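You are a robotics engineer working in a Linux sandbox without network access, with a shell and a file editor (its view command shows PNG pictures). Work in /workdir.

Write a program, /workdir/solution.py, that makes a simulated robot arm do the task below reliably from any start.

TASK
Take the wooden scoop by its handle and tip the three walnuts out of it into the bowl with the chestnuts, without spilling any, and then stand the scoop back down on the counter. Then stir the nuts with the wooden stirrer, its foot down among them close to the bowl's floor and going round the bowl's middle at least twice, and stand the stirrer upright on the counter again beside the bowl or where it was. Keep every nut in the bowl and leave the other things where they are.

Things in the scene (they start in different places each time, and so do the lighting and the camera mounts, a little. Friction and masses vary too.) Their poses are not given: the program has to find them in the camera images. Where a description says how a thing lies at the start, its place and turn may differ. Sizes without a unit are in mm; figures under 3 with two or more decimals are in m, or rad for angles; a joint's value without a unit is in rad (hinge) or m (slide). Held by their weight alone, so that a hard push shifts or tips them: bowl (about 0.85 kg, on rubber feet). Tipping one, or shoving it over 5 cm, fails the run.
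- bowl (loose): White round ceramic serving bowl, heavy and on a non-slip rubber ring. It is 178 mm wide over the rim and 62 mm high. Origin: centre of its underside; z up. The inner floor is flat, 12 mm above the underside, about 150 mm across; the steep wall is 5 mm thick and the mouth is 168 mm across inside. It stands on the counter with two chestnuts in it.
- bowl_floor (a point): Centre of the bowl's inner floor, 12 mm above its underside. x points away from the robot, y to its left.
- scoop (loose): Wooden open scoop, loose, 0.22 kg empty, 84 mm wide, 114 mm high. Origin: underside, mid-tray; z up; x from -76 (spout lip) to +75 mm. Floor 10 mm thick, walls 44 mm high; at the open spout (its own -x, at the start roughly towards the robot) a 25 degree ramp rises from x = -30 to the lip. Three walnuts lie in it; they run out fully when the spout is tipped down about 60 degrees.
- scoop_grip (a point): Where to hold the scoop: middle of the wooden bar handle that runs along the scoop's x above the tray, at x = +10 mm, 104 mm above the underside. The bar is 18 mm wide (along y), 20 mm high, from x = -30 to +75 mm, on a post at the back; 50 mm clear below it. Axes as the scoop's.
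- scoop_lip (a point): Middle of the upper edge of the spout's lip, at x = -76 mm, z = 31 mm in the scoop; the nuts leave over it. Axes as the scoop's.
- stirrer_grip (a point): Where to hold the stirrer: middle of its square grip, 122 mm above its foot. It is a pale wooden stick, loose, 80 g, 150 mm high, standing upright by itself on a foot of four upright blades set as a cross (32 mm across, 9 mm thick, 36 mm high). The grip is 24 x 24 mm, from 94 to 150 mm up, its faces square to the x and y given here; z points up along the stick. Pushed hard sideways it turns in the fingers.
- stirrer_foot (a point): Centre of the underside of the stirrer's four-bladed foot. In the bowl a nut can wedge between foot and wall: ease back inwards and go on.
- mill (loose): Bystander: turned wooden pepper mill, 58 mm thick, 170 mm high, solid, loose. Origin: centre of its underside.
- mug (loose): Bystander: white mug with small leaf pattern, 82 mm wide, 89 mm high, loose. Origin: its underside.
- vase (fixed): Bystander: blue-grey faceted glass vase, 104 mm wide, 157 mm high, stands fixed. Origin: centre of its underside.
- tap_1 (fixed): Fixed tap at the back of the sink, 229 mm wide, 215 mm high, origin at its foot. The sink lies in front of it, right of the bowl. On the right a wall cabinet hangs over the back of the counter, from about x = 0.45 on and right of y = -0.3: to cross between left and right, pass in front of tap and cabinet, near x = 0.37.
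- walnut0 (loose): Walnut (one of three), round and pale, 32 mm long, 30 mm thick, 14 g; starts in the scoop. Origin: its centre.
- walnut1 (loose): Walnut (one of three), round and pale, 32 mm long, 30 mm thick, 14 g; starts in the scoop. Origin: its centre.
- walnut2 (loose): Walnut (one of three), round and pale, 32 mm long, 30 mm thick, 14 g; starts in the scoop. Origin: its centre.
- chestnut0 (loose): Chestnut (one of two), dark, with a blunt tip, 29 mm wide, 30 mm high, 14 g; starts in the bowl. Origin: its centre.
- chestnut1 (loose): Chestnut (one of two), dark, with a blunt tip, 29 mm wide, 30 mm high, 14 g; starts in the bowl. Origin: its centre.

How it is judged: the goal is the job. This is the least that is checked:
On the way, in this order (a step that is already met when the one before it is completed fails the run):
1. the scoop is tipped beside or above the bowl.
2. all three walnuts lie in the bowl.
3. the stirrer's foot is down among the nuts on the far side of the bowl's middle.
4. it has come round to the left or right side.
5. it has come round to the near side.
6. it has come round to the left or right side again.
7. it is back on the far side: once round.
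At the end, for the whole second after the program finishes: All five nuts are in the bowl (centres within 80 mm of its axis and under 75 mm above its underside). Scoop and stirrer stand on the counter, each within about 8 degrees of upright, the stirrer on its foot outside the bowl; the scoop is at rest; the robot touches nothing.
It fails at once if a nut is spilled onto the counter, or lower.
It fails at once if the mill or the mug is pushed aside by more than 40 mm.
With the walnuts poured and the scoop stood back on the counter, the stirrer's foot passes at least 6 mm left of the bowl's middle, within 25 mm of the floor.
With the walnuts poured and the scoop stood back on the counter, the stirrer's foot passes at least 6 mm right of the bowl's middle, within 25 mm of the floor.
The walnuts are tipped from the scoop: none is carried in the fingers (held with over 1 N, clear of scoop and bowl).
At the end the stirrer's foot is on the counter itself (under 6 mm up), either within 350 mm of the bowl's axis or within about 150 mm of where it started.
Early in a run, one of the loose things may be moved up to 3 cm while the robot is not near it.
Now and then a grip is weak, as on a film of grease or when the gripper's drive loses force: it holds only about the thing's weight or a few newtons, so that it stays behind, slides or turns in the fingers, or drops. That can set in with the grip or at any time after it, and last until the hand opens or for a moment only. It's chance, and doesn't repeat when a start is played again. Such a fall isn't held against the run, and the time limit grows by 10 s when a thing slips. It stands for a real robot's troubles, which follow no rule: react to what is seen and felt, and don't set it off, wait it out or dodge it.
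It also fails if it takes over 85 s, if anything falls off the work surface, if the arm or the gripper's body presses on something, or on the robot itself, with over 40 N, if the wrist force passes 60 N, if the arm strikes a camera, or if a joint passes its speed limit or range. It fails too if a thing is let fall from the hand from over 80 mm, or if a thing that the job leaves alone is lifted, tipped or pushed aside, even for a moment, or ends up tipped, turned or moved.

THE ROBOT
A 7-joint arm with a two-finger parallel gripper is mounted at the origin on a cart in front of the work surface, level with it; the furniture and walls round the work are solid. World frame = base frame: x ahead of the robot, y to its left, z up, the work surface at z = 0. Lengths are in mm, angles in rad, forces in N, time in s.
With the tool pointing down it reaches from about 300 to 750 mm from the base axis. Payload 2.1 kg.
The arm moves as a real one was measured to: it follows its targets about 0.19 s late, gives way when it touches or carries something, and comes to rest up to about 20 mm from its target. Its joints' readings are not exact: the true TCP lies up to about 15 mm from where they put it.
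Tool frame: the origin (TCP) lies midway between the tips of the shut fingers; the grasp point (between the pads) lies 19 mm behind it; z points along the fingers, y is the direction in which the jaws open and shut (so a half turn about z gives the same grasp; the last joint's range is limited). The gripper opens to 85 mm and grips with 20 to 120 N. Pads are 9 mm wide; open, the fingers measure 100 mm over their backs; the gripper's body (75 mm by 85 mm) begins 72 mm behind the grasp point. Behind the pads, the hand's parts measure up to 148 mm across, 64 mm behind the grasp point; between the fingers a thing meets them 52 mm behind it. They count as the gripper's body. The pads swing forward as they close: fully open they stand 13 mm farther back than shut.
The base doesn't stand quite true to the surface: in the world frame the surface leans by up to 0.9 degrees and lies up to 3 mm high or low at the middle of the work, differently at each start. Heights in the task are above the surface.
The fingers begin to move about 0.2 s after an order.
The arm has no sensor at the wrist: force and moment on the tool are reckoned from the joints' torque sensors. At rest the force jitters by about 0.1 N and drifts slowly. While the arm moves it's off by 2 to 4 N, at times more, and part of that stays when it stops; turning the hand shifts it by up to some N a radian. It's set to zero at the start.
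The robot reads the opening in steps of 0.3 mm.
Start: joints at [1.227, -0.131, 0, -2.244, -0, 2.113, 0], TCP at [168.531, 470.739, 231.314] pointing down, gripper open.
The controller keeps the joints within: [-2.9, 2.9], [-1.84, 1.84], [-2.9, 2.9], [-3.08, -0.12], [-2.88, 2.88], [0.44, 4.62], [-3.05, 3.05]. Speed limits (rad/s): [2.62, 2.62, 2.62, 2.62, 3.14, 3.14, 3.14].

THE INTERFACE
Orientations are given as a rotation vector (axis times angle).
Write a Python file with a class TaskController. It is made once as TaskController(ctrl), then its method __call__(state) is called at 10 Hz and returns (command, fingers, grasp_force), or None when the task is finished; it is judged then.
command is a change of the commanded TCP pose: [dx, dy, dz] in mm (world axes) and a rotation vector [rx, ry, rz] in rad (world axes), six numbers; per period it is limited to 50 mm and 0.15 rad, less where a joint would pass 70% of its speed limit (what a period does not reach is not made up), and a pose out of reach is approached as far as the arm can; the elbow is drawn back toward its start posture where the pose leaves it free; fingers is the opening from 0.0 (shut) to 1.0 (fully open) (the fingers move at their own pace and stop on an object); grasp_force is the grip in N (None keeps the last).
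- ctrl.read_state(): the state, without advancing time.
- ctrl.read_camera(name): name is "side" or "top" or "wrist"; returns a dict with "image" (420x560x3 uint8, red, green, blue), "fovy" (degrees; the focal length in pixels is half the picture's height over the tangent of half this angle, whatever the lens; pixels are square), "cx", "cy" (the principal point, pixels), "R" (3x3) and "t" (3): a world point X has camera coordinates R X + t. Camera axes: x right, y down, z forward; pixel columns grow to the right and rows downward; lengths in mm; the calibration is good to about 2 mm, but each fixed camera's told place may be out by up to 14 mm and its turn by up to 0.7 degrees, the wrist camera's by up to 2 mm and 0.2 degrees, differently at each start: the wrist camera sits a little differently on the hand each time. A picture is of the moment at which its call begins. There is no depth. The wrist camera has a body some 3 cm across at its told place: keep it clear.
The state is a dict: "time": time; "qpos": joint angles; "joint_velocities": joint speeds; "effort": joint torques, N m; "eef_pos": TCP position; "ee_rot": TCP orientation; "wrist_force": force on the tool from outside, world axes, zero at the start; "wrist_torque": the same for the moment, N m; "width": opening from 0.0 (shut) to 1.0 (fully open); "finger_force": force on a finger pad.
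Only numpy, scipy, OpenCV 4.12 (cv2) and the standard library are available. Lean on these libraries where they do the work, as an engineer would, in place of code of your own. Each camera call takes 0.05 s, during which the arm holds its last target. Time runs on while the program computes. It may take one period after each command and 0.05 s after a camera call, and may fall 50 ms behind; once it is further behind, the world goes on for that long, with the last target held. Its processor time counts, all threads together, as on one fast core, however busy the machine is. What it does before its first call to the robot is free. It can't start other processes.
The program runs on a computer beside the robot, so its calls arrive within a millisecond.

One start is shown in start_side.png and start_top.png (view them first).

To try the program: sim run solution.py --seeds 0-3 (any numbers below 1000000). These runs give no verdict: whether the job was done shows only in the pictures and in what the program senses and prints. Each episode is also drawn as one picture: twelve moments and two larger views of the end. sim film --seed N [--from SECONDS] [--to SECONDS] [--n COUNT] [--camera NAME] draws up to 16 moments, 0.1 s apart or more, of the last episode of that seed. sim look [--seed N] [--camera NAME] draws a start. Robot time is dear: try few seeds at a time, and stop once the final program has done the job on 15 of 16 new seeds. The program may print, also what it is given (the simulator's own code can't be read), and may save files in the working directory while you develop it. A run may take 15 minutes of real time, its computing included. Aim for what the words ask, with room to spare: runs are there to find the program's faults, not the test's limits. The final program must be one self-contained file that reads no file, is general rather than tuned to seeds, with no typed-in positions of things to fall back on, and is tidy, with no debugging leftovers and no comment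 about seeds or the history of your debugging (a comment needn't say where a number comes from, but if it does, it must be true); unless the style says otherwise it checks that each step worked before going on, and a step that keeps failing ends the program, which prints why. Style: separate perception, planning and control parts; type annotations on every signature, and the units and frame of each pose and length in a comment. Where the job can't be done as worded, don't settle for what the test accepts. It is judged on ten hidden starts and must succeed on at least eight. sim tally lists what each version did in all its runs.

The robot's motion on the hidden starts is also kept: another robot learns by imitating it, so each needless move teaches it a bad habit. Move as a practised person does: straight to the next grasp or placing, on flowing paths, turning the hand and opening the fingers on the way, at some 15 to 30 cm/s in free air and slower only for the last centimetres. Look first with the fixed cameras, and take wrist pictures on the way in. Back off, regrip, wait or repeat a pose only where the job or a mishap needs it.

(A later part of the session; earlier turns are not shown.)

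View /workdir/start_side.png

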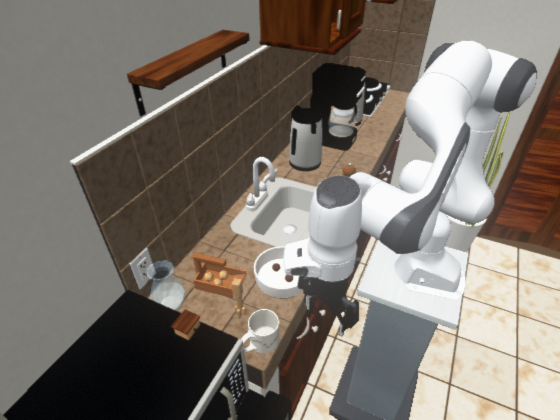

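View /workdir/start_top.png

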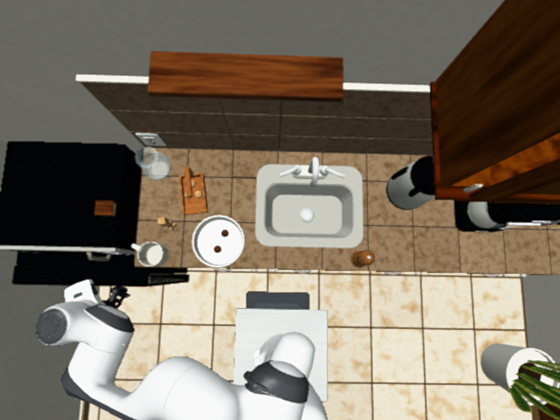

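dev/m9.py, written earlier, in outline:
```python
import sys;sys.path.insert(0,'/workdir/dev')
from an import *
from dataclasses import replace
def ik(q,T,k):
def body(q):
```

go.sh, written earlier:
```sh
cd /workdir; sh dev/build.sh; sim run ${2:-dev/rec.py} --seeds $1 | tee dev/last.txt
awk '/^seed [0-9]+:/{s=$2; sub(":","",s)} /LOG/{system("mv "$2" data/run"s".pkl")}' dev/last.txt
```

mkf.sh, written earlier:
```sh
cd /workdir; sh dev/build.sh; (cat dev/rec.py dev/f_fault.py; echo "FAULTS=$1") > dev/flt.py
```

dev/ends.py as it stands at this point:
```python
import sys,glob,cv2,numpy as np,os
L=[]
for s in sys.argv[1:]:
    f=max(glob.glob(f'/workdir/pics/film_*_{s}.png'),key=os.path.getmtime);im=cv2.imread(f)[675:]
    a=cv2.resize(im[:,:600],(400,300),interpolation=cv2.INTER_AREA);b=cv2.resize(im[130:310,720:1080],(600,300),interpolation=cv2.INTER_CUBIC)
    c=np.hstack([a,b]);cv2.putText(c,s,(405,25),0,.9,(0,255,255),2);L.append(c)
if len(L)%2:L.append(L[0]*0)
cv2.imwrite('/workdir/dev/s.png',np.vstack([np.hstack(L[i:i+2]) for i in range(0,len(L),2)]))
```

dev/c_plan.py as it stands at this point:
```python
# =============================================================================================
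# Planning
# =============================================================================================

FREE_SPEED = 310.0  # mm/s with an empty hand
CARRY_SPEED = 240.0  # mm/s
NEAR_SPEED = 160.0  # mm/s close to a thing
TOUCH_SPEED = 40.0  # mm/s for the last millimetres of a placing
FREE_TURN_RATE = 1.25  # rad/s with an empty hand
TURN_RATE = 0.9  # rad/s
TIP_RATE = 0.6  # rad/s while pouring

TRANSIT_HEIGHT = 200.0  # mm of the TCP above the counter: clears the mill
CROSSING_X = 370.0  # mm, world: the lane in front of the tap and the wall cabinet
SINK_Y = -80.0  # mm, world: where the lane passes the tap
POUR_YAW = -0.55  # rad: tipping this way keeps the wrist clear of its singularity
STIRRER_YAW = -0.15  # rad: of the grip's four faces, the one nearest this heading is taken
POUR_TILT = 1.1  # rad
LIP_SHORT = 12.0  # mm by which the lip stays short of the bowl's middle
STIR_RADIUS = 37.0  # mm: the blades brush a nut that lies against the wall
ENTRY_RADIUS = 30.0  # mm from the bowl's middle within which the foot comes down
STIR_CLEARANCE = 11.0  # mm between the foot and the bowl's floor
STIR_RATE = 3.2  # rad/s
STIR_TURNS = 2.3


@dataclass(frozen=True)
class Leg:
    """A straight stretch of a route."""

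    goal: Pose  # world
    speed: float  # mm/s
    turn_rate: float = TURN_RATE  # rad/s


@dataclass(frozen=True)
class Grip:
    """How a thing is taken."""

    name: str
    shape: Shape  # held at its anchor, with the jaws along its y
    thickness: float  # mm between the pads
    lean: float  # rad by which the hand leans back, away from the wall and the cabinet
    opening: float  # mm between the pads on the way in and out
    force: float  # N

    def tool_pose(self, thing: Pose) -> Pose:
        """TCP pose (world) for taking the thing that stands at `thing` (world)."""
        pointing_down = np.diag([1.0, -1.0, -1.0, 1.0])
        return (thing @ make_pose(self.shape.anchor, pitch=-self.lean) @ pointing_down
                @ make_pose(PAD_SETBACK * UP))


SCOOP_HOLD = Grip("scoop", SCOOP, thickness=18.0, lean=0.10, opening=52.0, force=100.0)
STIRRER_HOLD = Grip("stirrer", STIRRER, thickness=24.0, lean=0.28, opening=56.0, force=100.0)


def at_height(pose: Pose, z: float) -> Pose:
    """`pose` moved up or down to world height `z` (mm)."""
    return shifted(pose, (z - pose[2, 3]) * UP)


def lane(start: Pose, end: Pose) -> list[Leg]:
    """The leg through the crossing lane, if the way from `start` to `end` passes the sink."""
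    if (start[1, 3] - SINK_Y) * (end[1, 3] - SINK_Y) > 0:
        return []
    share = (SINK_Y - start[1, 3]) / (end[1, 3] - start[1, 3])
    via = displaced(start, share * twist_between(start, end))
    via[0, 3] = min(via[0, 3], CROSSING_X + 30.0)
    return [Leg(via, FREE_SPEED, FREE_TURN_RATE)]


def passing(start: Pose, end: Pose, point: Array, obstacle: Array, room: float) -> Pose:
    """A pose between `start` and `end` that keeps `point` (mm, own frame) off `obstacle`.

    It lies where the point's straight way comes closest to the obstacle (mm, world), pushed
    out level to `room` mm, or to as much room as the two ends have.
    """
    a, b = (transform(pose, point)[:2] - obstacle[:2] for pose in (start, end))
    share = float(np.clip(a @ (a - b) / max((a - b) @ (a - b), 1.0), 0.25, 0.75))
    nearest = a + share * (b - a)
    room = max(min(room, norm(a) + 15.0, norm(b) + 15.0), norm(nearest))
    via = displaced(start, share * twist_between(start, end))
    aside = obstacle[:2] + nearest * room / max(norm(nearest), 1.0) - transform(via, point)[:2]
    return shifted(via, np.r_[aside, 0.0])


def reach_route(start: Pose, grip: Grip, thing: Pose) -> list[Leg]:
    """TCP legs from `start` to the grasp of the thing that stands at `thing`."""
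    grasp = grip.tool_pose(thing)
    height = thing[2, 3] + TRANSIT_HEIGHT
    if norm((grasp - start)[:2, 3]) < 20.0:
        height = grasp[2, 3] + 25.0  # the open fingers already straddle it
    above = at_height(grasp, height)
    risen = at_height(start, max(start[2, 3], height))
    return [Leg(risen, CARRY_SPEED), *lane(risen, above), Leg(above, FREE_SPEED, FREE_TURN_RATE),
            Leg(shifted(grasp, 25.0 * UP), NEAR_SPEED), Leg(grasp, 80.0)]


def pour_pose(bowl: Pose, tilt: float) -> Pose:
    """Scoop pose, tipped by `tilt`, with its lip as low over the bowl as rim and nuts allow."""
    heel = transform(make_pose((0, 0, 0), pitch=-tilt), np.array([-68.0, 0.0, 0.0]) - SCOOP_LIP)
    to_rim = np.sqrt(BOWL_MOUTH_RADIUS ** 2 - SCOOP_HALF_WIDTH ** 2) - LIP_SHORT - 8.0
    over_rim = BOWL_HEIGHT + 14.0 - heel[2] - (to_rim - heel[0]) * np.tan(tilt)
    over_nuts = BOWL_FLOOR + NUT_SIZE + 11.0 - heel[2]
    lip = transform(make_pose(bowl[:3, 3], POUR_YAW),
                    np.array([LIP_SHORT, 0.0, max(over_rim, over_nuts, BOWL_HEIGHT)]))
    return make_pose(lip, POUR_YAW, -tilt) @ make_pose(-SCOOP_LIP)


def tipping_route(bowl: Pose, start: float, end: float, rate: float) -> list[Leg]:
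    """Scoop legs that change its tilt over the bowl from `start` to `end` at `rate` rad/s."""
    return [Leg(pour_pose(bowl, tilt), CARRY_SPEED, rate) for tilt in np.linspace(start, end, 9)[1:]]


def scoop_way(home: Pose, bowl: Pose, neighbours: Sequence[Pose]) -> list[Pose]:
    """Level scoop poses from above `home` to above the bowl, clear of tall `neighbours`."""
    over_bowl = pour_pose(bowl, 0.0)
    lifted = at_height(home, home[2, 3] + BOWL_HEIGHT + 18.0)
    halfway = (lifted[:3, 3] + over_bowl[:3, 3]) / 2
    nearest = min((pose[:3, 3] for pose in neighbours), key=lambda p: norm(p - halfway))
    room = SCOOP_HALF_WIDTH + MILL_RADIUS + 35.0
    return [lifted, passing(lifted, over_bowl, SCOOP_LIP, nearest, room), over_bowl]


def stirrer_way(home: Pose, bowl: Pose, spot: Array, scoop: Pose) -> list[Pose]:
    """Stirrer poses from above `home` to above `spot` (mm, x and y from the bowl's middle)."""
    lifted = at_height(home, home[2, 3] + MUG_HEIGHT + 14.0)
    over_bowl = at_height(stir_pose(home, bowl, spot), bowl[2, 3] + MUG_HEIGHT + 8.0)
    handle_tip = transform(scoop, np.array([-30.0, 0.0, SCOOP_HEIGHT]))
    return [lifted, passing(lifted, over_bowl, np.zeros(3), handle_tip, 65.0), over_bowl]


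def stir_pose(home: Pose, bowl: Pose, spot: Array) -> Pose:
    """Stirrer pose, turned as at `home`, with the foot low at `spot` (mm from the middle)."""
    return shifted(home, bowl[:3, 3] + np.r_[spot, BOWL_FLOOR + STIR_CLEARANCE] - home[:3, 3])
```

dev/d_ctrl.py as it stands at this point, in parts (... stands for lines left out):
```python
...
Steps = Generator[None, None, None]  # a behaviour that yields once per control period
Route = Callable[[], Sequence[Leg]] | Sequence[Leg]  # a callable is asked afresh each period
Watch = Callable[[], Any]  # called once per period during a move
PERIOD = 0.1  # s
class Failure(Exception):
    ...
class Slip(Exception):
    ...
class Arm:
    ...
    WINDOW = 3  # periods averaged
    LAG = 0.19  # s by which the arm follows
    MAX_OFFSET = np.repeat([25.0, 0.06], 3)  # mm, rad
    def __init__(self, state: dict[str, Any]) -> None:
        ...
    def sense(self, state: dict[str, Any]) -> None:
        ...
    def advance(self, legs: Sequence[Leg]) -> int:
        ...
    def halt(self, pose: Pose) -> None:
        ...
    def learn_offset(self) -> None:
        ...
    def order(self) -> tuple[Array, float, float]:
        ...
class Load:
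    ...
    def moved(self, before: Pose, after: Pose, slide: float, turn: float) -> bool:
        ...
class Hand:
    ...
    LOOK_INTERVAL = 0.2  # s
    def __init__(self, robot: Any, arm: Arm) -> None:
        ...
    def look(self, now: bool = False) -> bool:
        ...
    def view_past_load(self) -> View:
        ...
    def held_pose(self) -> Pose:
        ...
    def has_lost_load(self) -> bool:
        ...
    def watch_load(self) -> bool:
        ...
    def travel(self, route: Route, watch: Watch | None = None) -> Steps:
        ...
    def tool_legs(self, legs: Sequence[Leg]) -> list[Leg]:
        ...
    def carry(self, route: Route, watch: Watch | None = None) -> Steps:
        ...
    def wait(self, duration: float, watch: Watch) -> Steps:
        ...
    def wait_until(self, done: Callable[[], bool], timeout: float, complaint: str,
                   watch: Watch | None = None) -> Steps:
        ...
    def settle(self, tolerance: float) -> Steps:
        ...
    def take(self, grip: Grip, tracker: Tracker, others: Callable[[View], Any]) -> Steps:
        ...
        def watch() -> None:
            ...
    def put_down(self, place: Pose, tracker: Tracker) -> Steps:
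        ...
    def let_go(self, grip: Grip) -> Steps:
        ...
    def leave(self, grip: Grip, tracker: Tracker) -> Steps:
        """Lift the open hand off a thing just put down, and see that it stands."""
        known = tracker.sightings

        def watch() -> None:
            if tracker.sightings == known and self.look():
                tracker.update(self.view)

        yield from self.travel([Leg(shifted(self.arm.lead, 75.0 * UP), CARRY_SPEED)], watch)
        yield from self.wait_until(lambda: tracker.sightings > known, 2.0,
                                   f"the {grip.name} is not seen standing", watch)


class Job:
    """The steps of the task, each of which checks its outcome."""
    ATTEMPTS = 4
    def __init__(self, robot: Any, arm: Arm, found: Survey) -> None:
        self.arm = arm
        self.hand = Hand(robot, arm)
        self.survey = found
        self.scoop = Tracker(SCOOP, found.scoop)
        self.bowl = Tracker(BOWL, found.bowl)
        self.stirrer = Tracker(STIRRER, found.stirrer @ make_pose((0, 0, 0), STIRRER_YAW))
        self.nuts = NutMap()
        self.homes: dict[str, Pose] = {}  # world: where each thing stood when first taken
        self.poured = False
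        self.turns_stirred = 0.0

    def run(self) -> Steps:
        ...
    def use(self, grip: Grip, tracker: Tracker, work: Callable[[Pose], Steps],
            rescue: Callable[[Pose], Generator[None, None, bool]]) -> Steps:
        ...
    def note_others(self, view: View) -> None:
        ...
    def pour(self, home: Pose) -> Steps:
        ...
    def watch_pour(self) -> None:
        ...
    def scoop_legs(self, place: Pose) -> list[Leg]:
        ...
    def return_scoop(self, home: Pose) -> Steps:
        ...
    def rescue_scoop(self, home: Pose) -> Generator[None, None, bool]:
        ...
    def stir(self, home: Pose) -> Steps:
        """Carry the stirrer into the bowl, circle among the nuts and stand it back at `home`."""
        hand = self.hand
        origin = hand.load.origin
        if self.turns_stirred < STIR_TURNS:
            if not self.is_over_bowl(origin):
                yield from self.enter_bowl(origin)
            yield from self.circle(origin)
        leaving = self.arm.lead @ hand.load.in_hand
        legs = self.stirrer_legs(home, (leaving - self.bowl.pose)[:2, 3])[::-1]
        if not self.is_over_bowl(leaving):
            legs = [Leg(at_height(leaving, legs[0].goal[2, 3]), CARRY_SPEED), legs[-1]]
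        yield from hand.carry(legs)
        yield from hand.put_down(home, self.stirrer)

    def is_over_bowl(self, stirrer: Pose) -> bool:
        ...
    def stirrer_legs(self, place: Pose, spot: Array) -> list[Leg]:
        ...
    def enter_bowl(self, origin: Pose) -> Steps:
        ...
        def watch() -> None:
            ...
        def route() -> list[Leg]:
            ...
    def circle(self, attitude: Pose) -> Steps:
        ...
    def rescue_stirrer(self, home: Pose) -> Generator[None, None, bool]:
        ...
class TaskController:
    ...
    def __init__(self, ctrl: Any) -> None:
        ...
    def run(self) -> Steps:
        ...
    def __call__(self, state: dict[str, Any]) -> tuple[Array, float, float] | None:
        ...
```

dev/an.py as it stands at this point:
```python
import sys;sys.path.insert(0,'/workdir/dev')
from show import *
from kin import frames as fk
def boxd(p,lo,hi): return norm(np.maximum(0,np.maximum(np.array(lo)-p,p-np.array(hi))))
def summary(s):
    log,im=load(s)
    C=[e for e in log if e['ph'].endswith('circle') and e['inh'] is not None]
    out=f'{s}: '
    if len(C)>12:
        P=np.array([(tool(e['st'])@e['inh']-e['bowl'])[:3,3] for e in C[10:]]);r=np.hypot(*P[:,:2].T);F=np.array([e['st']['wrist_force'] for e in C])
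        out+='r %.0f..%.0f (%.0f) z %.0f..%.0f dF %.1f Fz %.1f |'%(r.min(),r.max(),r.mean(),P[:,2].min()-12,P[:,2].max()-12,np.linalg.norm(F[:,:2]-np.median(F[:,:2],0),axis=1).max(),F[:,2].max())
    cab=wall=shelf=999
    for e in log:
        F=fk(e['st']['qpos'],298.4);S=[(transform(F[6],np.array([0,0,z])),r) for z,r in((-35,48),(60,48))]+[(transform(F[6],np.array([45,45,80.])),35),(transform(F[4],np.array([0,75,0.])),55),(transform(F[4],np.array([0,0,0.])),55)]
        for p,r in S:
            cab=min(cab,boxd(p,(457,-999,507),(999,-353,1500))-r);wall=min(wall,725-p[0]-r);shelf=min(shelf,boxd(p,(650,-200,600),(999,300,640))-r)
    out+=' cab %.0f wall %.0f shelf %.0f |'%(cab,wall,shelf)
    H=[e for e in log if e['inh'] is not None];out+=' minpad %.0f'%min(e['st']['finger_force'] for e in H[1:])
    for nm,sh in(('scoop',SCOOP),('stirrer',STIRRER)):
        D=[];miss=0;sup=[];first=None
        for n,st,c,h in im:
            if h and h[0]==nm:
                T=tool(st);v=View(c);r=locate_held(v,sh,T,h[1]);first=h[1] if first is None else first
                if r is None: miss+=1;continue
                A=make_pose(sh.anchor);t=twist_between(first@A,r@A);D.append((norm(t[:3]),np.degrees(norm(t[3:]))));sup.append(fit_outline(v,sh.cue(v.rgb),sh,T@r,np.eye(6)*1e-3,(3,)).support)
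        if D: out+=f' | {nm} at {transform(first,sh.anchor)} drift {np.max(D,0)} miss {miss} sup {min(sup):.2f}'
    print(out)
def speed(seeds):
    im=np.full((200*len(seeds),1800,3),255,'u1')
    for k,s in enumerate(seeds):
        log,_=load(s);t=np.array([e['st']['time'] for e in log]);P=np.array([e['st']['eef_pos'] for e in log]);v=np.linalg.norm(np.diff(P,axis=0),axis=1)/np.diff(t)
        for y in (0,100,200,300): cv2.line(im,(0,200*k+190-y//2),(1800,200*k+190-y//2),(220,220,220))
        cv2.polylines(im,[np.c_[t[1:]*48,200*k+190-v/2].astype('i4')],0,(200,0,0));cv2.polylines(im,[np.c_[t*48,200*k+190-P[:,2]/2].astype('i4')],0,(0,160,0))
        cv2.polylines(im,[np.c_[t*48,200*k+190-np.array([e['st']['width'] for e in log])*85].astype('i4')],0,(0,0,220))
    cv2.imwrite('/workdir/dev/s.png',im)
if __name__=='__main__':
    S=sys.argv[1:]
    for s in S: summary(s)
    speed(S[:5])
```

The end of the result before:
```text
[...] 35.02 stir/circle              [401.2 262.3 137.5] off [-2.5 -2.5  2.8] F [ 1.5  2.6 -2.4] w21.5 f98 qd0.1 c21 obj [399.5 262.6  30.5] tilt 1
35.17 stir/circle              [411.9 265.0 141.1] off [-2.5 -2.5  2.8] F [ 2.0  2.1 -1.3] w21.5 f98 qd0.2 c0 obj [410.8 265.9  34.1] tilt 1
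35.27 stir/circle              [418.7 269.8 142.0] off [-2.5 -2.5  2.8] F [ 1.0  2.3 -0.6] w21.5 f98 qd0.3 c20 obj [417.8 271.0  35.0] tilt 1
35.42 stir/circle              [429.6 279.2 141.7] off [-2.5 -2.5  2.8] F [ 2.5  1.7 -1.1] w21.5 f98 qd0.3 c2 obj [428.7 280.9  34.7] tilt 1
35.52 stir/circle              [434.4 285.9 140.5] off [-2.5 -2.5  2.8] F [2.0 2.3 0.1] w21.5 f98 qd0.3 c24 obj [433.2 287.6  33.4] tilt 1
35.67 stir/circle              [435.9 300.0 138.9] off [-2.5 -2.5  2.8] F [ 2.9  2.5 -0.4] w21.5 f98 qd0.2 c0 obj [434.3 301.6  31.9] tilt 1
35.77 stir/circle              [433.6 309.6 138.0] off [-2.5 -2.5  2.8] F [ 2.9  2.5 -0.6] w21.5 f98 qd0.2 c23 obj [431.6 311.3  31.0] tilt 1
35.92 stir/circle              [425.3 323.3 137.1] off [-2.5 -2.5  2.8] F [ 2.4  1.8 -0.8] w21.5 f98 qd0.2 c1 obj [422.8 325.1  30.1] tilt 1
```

```bash
cd /workdir; cat > dev/m10.py <<'E'
import sys;sys.path.insert(0,'/workdir/dev')
from m9 import *
log,_=load(7);qs=min(log,key=lambda e:e['st']['eef_pos'][1])['st']['qpos']
qb=[e for e in log if e['ph'].endswith('circle')][0]['st']['qpos']
Y=(-1.5,-1.2,-.9,-.6,-.3,0,.3);print(Y)
for z in (185,150):
  for lean in (.28,.36,.45):
    for xy in ((455,-340),(455,-400),(420,-400)):
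        o=[]
        for yaw in Y:
            T=at_height(replace(STIRRER_HOLD,lean=lean).tool_pose(make_pose([*xy,0],yaw)),z)
            d=np.min([cl(ik(qs,T,k)) for k in(0,.05)],0);o.append('%4.0f(%d)'%(min(d),np.argmin(d)))
        print(z,lean,xy,*o)
for lean in (.28,.36,.45):
    for xy,z,q in (((400,-80),190,qs),((430,-80),190,qs),((405,30),200,qs),((350,180),130,qb),((320,-250),110,qs)):
        print('q4/q6',lean,xy,*['%.2f/%.2f'%tuple(ik(q,at_height(replace(STIRRER_HOLD,lean=lean).tool_pose(make_pose([*xy,0],yaw)),z),0)[[3,5]]) for yaw in Y])
E
python3 dev/m10.py
```

```text
(-1.5, -1.2, -0.9, -0.6, -0.3, 0, 0.3)
185 0.28 (455, -340)   28(1)   26(1)   24(1)   22(1)   22(1)   23(1)   20(1)
185 0.28 (455, -400)  -19(1)   -8(1)   -1(1)   14(1)   20(1)   16(0)    0(0)
185 0.28 (420, -400)   -1(1)   13(1)   30(1)   44(1)   49(2)   29(0)   -0(0)
185 0.36 (455, -340)   48(2)   48(1)   46(1)   45(1)   45(1)   46(1)   42(1)
185 0.36 (455, -400)    2(1)    6(1)   19(1)   31(1)   42(1)   19(0)  -15(0)
185 0.36 (420, -400)   14(1)   27(1)   45(1)   60(2)   57(2)   27(0)   10(0)
185 0.45 (455, -340)   53(2)   52(2)   53(2)   53(2)   52(2)   50(2)   36(0)
185 0.45 (455, -400)   24(1)   27(1)   36(1)   52(1)   52(2)    4(0)   -2(0)
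185 0.45 (420, -400)   31(1)   47(1)   65(1)   73(2)   66(0)   35(0)   25(0)
150 0.28 (455, -340)   38(1)   35(1)   33(1)   32(1)   32(1)   33(1)   29(1)
150 0.28 (455, -400)   -7(1)   -4(1)    8(1)   19(1)   29(1)   23(0)    1(0)
150 0.28 (420, -400)    1(1)   18(1)   35(1)   52(1)   61(0)   26(0)    5(0)
150 0.36 (455, -340)   63(1)   61(1)   59(1)   58(1)   58(1)   59(1)   47(0)
150 0.36 (455, -400)   12(1)   14(1)   25(1)   40(1)   54(1)   15(0)   -8(0)
150 0.36 (420, -400)   20(1)   34(1)   54(1)   74(1)   59(0)   26(0)   16(0)
150 0.45 (455, -340)   86(2)   86(2)   86(2)   86(2)   86(2)   69(0)   24(0)
150 0.45 (455, -400)   36(1)   40(1)   49(1)   65(1)   46(0)   10(0)    5(0)
150 0.45 (420, -400)   43(1)   60(1)   79(1)   99(1)   54(0)   39(0)   34(0)
q4/q6 0.28 (400, -80) -2.65/2.30 -2.72/2.40 -2.78/2.48 -2.83/2.54 -2.85/2.57 -2.84/2.56 -2.81/2.52
q4/q6 0.28 (430, -80) -2.56/2.30 -2.63/2.40 -2.70/2.49 -2.74/2.56 -2.76/2.60 -2.76/2.59 -2.73/2.54
q4/q6 0.28 (405, 30) -2.57/2.19 -2.65/2.28 -2.72/2.37 -2.78/2.45 -2.82/2.50 -2.84/2.53 -2.83/2.51
q4/q6 0.28 (350, 180) -2.58/2.25 -2.66/2.35 -2.73/2.45 -2.81/2.55 -2.87/2.65 -2.92/2.72 -2.94/2.76
q4/q6 0.28 (320, -250) -2.83/2.68 -2.88/2.79 -2.92/2.86 -2.93/2.88 -2.91/2.84 -2.87/2.76 -2.81/2.66
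q4/q6 0.36 (400, -80) -2.66/2.31 -2.75/2.44 -2.83/2.55 -2.89/2.64 -2.92/2.68 -2.91/2.66 -2.87/2.60
q4/q6 0.36 (430, -80) -2.57/2.30 -2.66/2.44 -2.75/2.57 -2.81/2.66 -2.83/2.71 -2.83/2.70 -2.79/2.63
q4/q6 0.36 (405, 30) -2.56/2.18 -2.66/2.30 -2.75/2.42 -2.83/2.52 -2.88/2.60 -2.91/2.63 -2.89/2.61
q4/q6 0.36 (350, 180) -2.55/2.21 -2.64/2.33 -2.74/2.46 -2.83/2.59 -2.91/2.72 -2.97/2.83 -3.00/2.88
q4/q6 0.36 (320, -250) -2.86/2.73 -2.93/2.89 -2.98/2.99 -2.99/3.01 -2.96/2.95 -2.91/2.83 -2.83/2.68
q4/q6 0.45 (400, -80) -2.67/2.33 -2.79/2.49 -2.89/2.64 -2.96/2.75 -2.99/2.80 -2.98/2.78 -2.93/2.69
q4/q6 0.45 (430, -80) -2.57/2.31 -2.70/2.49 -2.80/2.66 -2.88/2.78 -2.91/2.84 -2.90/2.82 -2.85/2.72
q4/q6 0.45 (405, 30) -2.55/2.17 -2.68/2.32 -2.79/2.47 -2.89/2.60 -2.95/2.70 -2.98/2.75 -2.97/2.72
q4/q6 0.45 (350, 180) -2.51/2.16 -2.62/2.30 -2.74/2.46 -2.86/2.63 -2.96/2.80 -3.03/2.95 -3.07/3.04
q4/q6 0.45 (320, -250) -2.89/2.80 -2.99/3.01 -3.05/3.14 -3.05/3.17 -3.00/3.08 -2.93/2.90 -2.84/2.69
```

```bash
cd /workdir; python3 - <<'E'
def rep(s,a,b):
    assert a in s,a
    return s.replace(a,b)
s=open('dev/c_plan.py').read()
s=rep(s,"TRANSIT_HEIGHT = 200.0  # mm of the TCP above the counter: clears the mill\n","")
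s=rep(s,"CROSSING_X = 370.0  # mm, world: the lane in front of the tap and the wall cabinet","LANE_X = 410.0  # mm, world: the TCP's lane in front of the tap; the wrist leans back from it")
s=rep(s,"STIRRER_YAW = -0.15  # rad: of the grip's four faces, the one nearest this heading is taken\n","")
s=rep(s,"    opening: float  # mm between the pads on the way in and out\n    force: float  # N\n","    hover: float  # mm of the TCP above the counter on the way in\n    opening: float  # mm between the pads on the way in and out\n    force: float = 100.0  # N\n")
a=s.index("SCOOP_HOLD = ");b=s.index("def at_height")
s=s[:a]+'''SCOOP_HOLD = Grip("scoop", SCOOP, thickness=18.0, lean=0.15, hover=200.0, opening=52.0)


def plan_stirrer_hold(place: Pose) -> tuple[Grip, float]:
    """Grip for a stirrer at about `place` (world), and the heading (rad) to take it nearest to.

    Right of the sink the wrist must stay clear of the wall cabinet: there the hand leans
    towards the robot's base, the more so the farther out the stirrer stands.
    """
    lean, heading = 0.22, -0.1
    if place[1, 3] < SINK_Y:
        lean, heading = float(np.interp(norm(place[:2, 3]), [400.0, 520.0], [0.15, 0.45])), -0.85
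    return Grip("stirrer", STIRRER, thickness=24.0, lean=lean, hover=183.0, opening=56.0), heading


'''+s[b:]
a=s.index("def lane(");b=s.index("def passing")
s=s[:a]+'''def lane(start: Pose, end: Pose) -> list[Pose]:
    """The pose in the crossing lane, if the way from `start` to `end` passes the sink."""
    if (start[1, 3] - SINK_Y) * (end[1, 3] - SINK_Y) >= 0:
        return []
    via = displaced(start, twist_between(start, end) * (SINK_Y - start[1, 3]) / (end - start)[1, 3])
    via[0, 3] = LANE_X
    return [via]


'''+s[b:]
s=rep(s,"thing[2, 3] + TRANSIT_HEIGHT","thing[2, 3] + grip.hover")
s=rep(s,"""    return [Leg(risen, CARRY_SPEED), *lane(risen, above), Leg(above, FREE_SPEED, FREE_TURN_RATE),
            Leg(""","""    across = [Leg(pose, FREE_SPEED, FREE_TURN_RATE) for pose in (*lane(risen, above), above)]
    return [Leg(risen, CARRY_SPEED), *across,
            Leg(""")
s=rep(s,"""    lifted = at_height(home, home[2, 3] + MUG_HEIGHT + 14.0)
    over_bowl = at_height(stir_pose(home, bowl, spot), bowl[2, 3] + MUG_HEIGHT + 8.0)
""","""    lifted = shifted(home, (MUG_HEIGHT + 14.0) * UP)
    over_bowl = at_height(stir_pose(home, bowl, spot), bowl[2, 3] + MUG_HEIGHT + 8.0)
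    crossing = lane(lifted, over_bowl)
    if crossing:
        return [shifted(home, 50.0 * UP), *crossing, over_bowl]  # stay low near the cabinet
""")
s=rep(s,"lifted = at_height(home, home[2, 3] + BOWL_HEIGHT + 18.0)","lifted = shifted(home, (BOWL_HEIGHT + 18.0) * UP)")
open('dev/c_plan.py','w').write(s)
s=open('dev/d_ctrl.py').read()
s=rep(s,"        self.stirrer = Tracker(STIRRER, found.stirrer @ make_pose((0, 0, 0), STIRRER_YAW))","        self.stirrer_hold, heading = plan_stirrer_hold(found.stirrer)\n        self.stirrer = Tracker(STIRRER, make_pose(found.stirrer[:3, 3], heading))")
s=s.replace("STIRRER_HOLD","self.stirrer_hold")
s=rep(s,"""        legs = self.stirrer_legs(home, (leaving - self.bowl.pose)[:2, 3])[::-1]
        if not self.is_over_bowl(leaving):
            legs = [Leg(at_height(leaving, legs[0].goal[2, 3]), CARRY_SPEED), legs[-1]]
        yield from hand.carry(legs)
""","""        yield from hand.carry(self.stirrer_legs(home, (leaving - self.bowl.pose)[:2, 3])[::-1])
""")
open('dev/d_ctrl.py','w').write(s)
s=open('dev/an.py').read()
s=s.replace("    out+=' cab %.0f wall","""    import m9
    cab=np.min([m9.cl(e['st']['qpos']) for e in log]);Q=np.array([e['st']['qpos'] for e in log]);lo=np.array([-2.9,-1.84,-2.9,-3.08,-2.88,.44,-3.05]);hi=np.array([2.9,1.84,2.9,-.12,2.88,4.62,3.05]);M=np.minimum(Q-lo,hi-Q).min(0)
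    out+=' q%d %.2f'%(M.argmin()+1,M.min())+' stir %s %.2f'%(log[-1]['stir'][:3,3],yaw_of(log[-1]['stir']))
    out+=' cab %.0f wall""")
open('dev/an.py','w').write(s)
s=open('dev/e_wrap.py').read()
open('dev/e_wrap.py','w').write(s)
E
sh dev/mkf.sh "[('scoop',lambda j,t:tilt_of(j.hand.held_pose())>.85,17.85,.15),('stirrer',lambda j,t:t>0,25,.9)]"; sh dev/go.sh 14 dev/flt.py; sh dev/go.sh 1,12; OMP_NUM_THREADS=1 python3 dev/an.py 14 1 12; python3 dev/ends.py 14 1 12
```

View /workdir/dev/s.png

```text
seed 14: ran (15.75 s, 0.05 s of it while the program computed)
  peaks (forces smoothed over 0.04 s; joint_speed as a share of its limit): {'wrist_N': 3.93, 'joint_speed': 0.35}
  printed:
    7.4 FAULT 0
    7.8 s: scoop: the grip has lost its force
    14.4 s: stopped: the scoop is not seen standing
    LOG /workdir/data/r_343488799.pkl turns 0.00
seed 14 drawn, picture: /workdir/pics/film_31_14.png
1 run
seed 1: ran (34.15 s, 0.05 s of it while the program computed)
  peaks (forces smoothed over 0.04 s; joint_speed as a share of its limit): {'wrist_N': 4.9, 'joint_speed': 0.54}
  printed:
    LOG /workdir/data/r_425596389.pkl turns 2.35
seed 12: ran (32.9 s)
  peaks (forces smoothed over 0.04 s; joint_speed as a share of its limit): {'wrist_N': 8.9, 'joint_speed': 0.63}
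  printed:
    LOG /workdir/data/r_424758052.pkl turns 2.34
seed 1 drawn, picture: /workdir/pics/film_33_1.png
seed 12 drawn, picture: /workdir/pics/film_33_12.png
2 run
14:  q7 0.34 stir [ 425.0 -380.0    0.0] -0.85 cab 441 wall 50 shelf 61 | minpad 2 | scoop at [ -1.9  -0.0 -20.6] drift [ 9.1 52.7] miss 0 sup 0.76
1: r 28..43 (35) z 4..14 dF 2.0 Fz -0.3 | q4 0.27 stir [ 437.7 -391.3    7.2] -1.13 cab 32 wall 65 shelf 71 | minpad 98 | scoop at [ -1.9   1.6 -20.3] drift [1.3 0.7] miss 0 sup 0.91 | stirrer at [ -1.8   1.9 -20.1] drift [1.2 0.9] miss 0 sup 0.73
12: r 29..48 (36) z 2..14 dF 2.5 Fz 0.8 | q4 0.25 stir [ 332.3 -316.0    6.9] -0.21 cab 97 wall 90 shelf 75 | minpad 98 | scoop at [ -2.4   0.4 -20.3] drift [1.9 2.8] miss 0 sup 0.93 | stirrer at [  0.0   1.1 -21.5] drift [0.4 0.8] miss 0 sup 0.83
```

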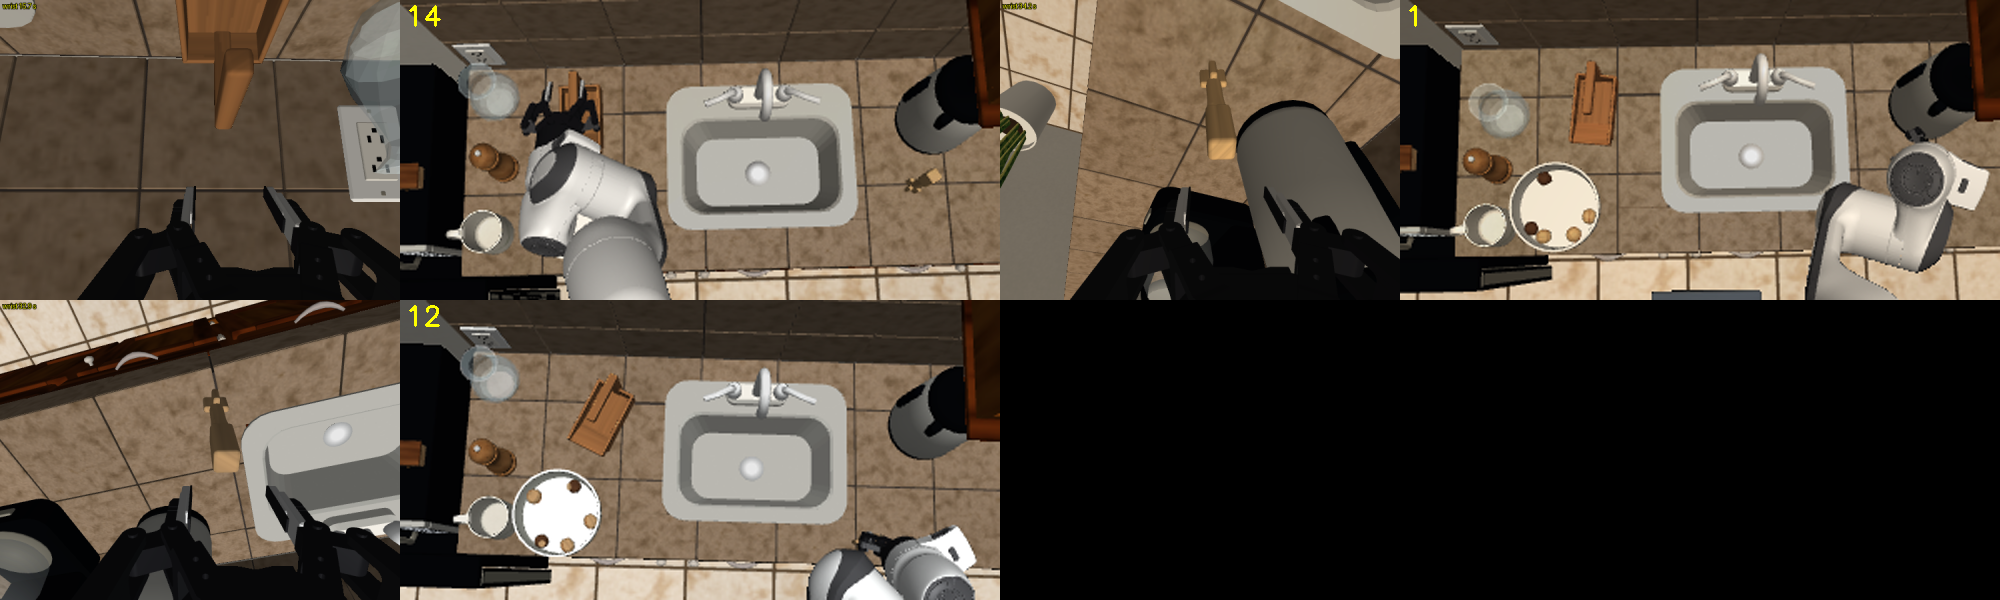

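```bash
cd /workdir; OMP_NUM_THREADS=1 python3 dev/show.py "table(14,7.2,12.2);frames(14,7.2,12,12)"; python3 - <<'E'
s=open('dev/d_ctrl.py').read()
a="        yield from self.travel([Leg(shifted(self.arm.lead, 75.0 * UP), CARRY_SPEED)], watch)\n"
assert a in s
s=s.replace(a,"""        clear = shifted(grip.tool_pose(tracker.pose), 75.0 * UP)
        yield from self.travel([Leg(shifted(self.arm.lead, 40.0 * UP), CARRY_SPEED),
                                Leg(clear, CARRY_SPEED, FREE_TURN_RATE)], watch)
""")
open('dev/d_ctrl.py','w').write(s)
E
```

View /workdir/dev/t.png

```text
 7.25 pour/carry/travel        [438.8 262.3 174.4] off [-2.2 -1.4  8.6] F [ 0.5 -0.1 -2.3] w14.9 f98 qd0.5 c27 obj [480.5 236.8 104.9] tilt 45
 7.40 pour/carry/travel        [431.7 264.1 173.1] off [-1.8 -1.3  8.4] F [-0.2  0.8 -2.5] w14.9 f98 qd0.4 c0 obj [477.6 235.7 107.4] tilt 49
 7.50 pour/carry/travel        [427.0 265.0 171.2] off [-1.1 -0.7  8.3] F [ 0.5  0.6 -3.3] w14.9 f98 qd0.6 c18 obj [475.2 235.0 108.0] tilt 52
 7.65 pour/wait                [420.0 266.2 169.8] off [-0.6 -0.3  8.3] F [-0.8  0.0 -3.7] w17.7 f7 qd0.5 c1 obj [472.1 233.7 111.1] tilt 56
 7.75 eturn_scoop/carry/travel [417.1 268.5 169.5] off [0.2 0.6 8.2] F [ 1.0  0.1 -3.4] w17.7 f2 qd0.5 c102 obj [446.7 251.3  87.0] tilt 37
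 7.95 eturn_scoop/carry/travel [413.5 274.9 165.9] off [1.1 0.7 8.6] F [ 0.8  0.3 -2.6] w14.9 f98 qd0.2 c80 obj [400.7 287.6  64.6] tilt 9
 8.10 eturn_scoop/carry/travel [418.4 273.9 166.2] off [2.6 0.6 9.3] F [ 0.8  1.8 -2.5] w13.9 f102 qd0.1 c0 obj [406.1 286.9  64.8] tilt 9
 8.20 eturn_scoop/carry/travel [426.1 270.2 169.6] off [3.2 0.8 9.5] F [ 0.8  1.9 -2.4] w13.9 f102 qd0.2 c30 obj [413.6 281.2  63.5] tilt 10
 8.35 eturn_scoop/carry/travel [440.3 263.3 175.6] off [3.2 0.9 9.5] F [-1.0  1.6 -1.2] w13.9 f102 qd0.2 c0 obj [430.0 273.2  69.1] tilt 11
 8.45 eturn_scoop/carry/travel [447.5 257.3 182.5] off [3.1 1.4 9.1] F [-0.1  1.1 -1.2] w13.9 f102 qd0.5 c26 obj [440.0 264.1  75.5] tilt 13
 8.60 eturn_scoop/carry/travel [452.2 251.5 191.8] off [3.0 1.7 8.9] F [ 0.4  1.0 -2.0] w13.9 f102 qd0.5 c0 obj [453.0 251.3  84.4] tilt 19
 8.70 eturn_scoop/carry/travel [453.2 251.2 194.1] off [3.1 2.1 8.5] F [-0.4  1.1 -1.5] w13.9 f102 qd0.7 c28 obj [459.4 247.0  86.9] tilt 23
 8.85 eturn_scoop/carry/travel [456.7 250.6 196.2] off [3.2 2.3 8.4] F [-0.9  1.3 -2.5] w13.9 f102 qd0.4 c0 obj [471.6 240.4  90.3] tilt 28
 8.95 eturn_scoop/carry/travel [460.8 250.7 192.6] off [3.3 2.6 9.5] F [-0.4  1.7 -3.9] w13.9 f102 qd0.3 c25 obj [477.9 238.5  87.2] tilt 30
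 9.10 eturn_scoop/carry/travel [470.4 246.5 192.6] off [3.4 2.7 9.9] F [ 0.9  0.0 -2.2] w13.9 f102 qd0.2 c0 obj [488.4 233.8  87.4] tilt 30
 9.20 eturn_scoop/carry/travel [477.6 245.0 189.9] off [ 3.3  2.5 10.4] F [-0.8  1.0 -1.2] w13.9 f102 qd0.6 c25 obj [492.6 234.8  83.9] tilt 28
 9.35 eturn_scoop/carry/travel [492.1 245.9 190.9] off [ 3.2  2.2 10.6] F [-0.8  0.8 -2.0] w13.9 f102 qd0.7 c0 obj [499.5 241.1  83.7] tilt 23
 9.45 eturn_scoop/carry/travel [502.3 245.4 191.3] off [ 2.5  1.5 10.7] F [ 0.5  0.6 -1.8] w13.9 f102 qd0.9 c29 obj [504.1 245.2  83.8] tilt 19
 9.60 eturn_scoop/carry/travel [517.5 240.5 190.4] off [ 2.2  1.1 10.7] F [ 0.2  0.8 -1.2] w13.9 f102 qd0.7 c0 obj [509.5 246.4  83.4] tilt 13
 9.70 eturn_scoop/carry/travel [527.2 239.0 190.5] off [ 1.7  0.7 10.6] F [-1.4  0.2 -1.1] w13.9 f102 qd0.9 c25 obj [514.3 247.2  84.1] tilt 11
 9.85 eturn_scoop/carry/travel [548.7 243.5 189.8] off [ 1.6  0.6 10.6] F [ 0.7 -0.0 -2.9] w13.9 f102 qd0.8 c0 obj [529.7 253.0  84.4] tilt 7
 9.95 eturn_scoop/carry/travel [561.7 245.5 187.9] off [ 1.5  0.5 10.6] F [-1.0  0.8 -3.1] w13.9 f102 qd1.0 c25 obj [539.4 254.5  83.2] tilt 6
10.10 eturn_scoop/carry/travel [582.3 249.8 185.5] off [ 1.5  0.5 10.6] F [ 1.7  0.1 -2.7] w13.9 f102 qd0.8 c0 obj [555.2 257.7  81.8] tilt 3
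10.20 op/put_down/carry/travel [595.2 253.2 188.4] off [ 1.6  0.6 10.5] F [ 0.2 -0.5 -2.8] w13.9 f102 qd0.9 c22 obj [566.3 259.3  85.1] tilt 3
10.35 op/put_down/carry/travel [615.4 261.1 194.7] off [ 1.7  0.7 10.3] F [ 0.4 -0.5 -2.5] w13.9 f102 qd0.7 c1 obj [585.1 262.9  91.6] tilt 2
10.45 op/put_down/carry/travel [626.1 263.8 196.0] off [2.1 1.3 9.5] F [ 0.3  0.0 -2.1] w13.9 f102 qd0.8 c18 obj [595.9 262.9  92.8] tilt 2
10.60 op/put_down/carry/travel [636.6 266.7 187.7] off [2.4 2.0 8.7] F [ 0.7 -0.2 -1.6] w13.9 f102 qd0.4 c0 obj [606.9 263.7  84.4] tilt 3
10.70 op/put_down/carry/travel [638.7 268.3 176.1] off [2.9 2.8 7.8] F [ 0.2  0.3 -1.8] w13.9 f102 qd0.4 c26 obj [608.8 264.7  72.9] tilt 3
10.85 op/return_scoop/put_down [636.0 273.3 151.0] off [3.4 3.1 7.5] F [ 0.3  1.4 -3.1] w13.9 f102 qd0.3 c0 obj [604.2 269.5  48.4] tilt 2
10.95 op/return_scoop/put_down [635.3 275.2 136.8] off [4.4 3.4 7.6] F [ 1.6  2.0 -2.0] w13.9 f102 qd0.3 c15 obj [602.7 271.3  34.4] tilt 1
11.10 op/return_scoop/put_down [636.1 276.4 120.7] off [5.3 3.5 7.8] F [ 0.3  1.0 -3.8] w13.9 f102 qd0.2 c1 obj [603.2 272.5  18.3] tilt 1
11.20 op/return_scoop/put_down [637.1 276.9 114.2] off [6.4 3.6 8.4] F [-0.4  1.0 -3.7] w13.9 f102 qd0.1 c1 obj [604.1 273.0  11.9] tilt 1
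11.30 op/return_scoop/put_down [638.6 277.3 110.7] off [6.4 3.6 8.4] F [-1.0  0.6 -2.1] w13.9 f102 qd0.1 c0 obj [605.8 273.5   8.3] tilt 1
11.40 op/return_scoop/put_down [640.9 277.8 110.2] off [6.4 3.6 8.4] F [-0.2  1.0 -1.8] w13.9 f102 qd0.1 c0 obj [608.9 274.3   7.6] tilt 1
11.50 t_down/let_go/wait_until [642.6 278.2 109.9] off [6.4 3.6 8.4] F [-1.1  0.7  0.9] w13.9 f102 qd0.1 c0 
11.60 t_down/let_go/wait_until [643.8 278.6 110.1] off [6.4 3.6 8.4] F [-0.5  0.3  1.4] w13.9 f102 qd0.1 c0 
11.70 t_down/let_go/wait_until [644.1 278.8 110.2] off [6.4 3.6 8.4] F [ 0.1  0.6 -1.7] w13.9 f102 qd0.1 c0 
11.80 travel                   [644.5 279.0 110.3] off [6.0 3.2 8.0] F [ 0.1  0.3 -1.4] w27.2 f0 qd0.1 c39 
11.95 travel                   [645.5 279.9 111.4] off [5.5 2.7 7.5] F [ 0.2  0.7 -1.8] w49.7 f0 qd0.0 c0 
12.05 travel                   [646.5 280.4 112.6] off [4.8 2.1 7.5] F [ 0.3  0.8 -2.3] w51.9 f0 qd0.0 c53 
12.20 travel                   [649.7 281.4 122.4] off [4.3 1.8 7.8] F [-0.3  0.9 -2.4] w51.9 f0 qd0.2 c0
```

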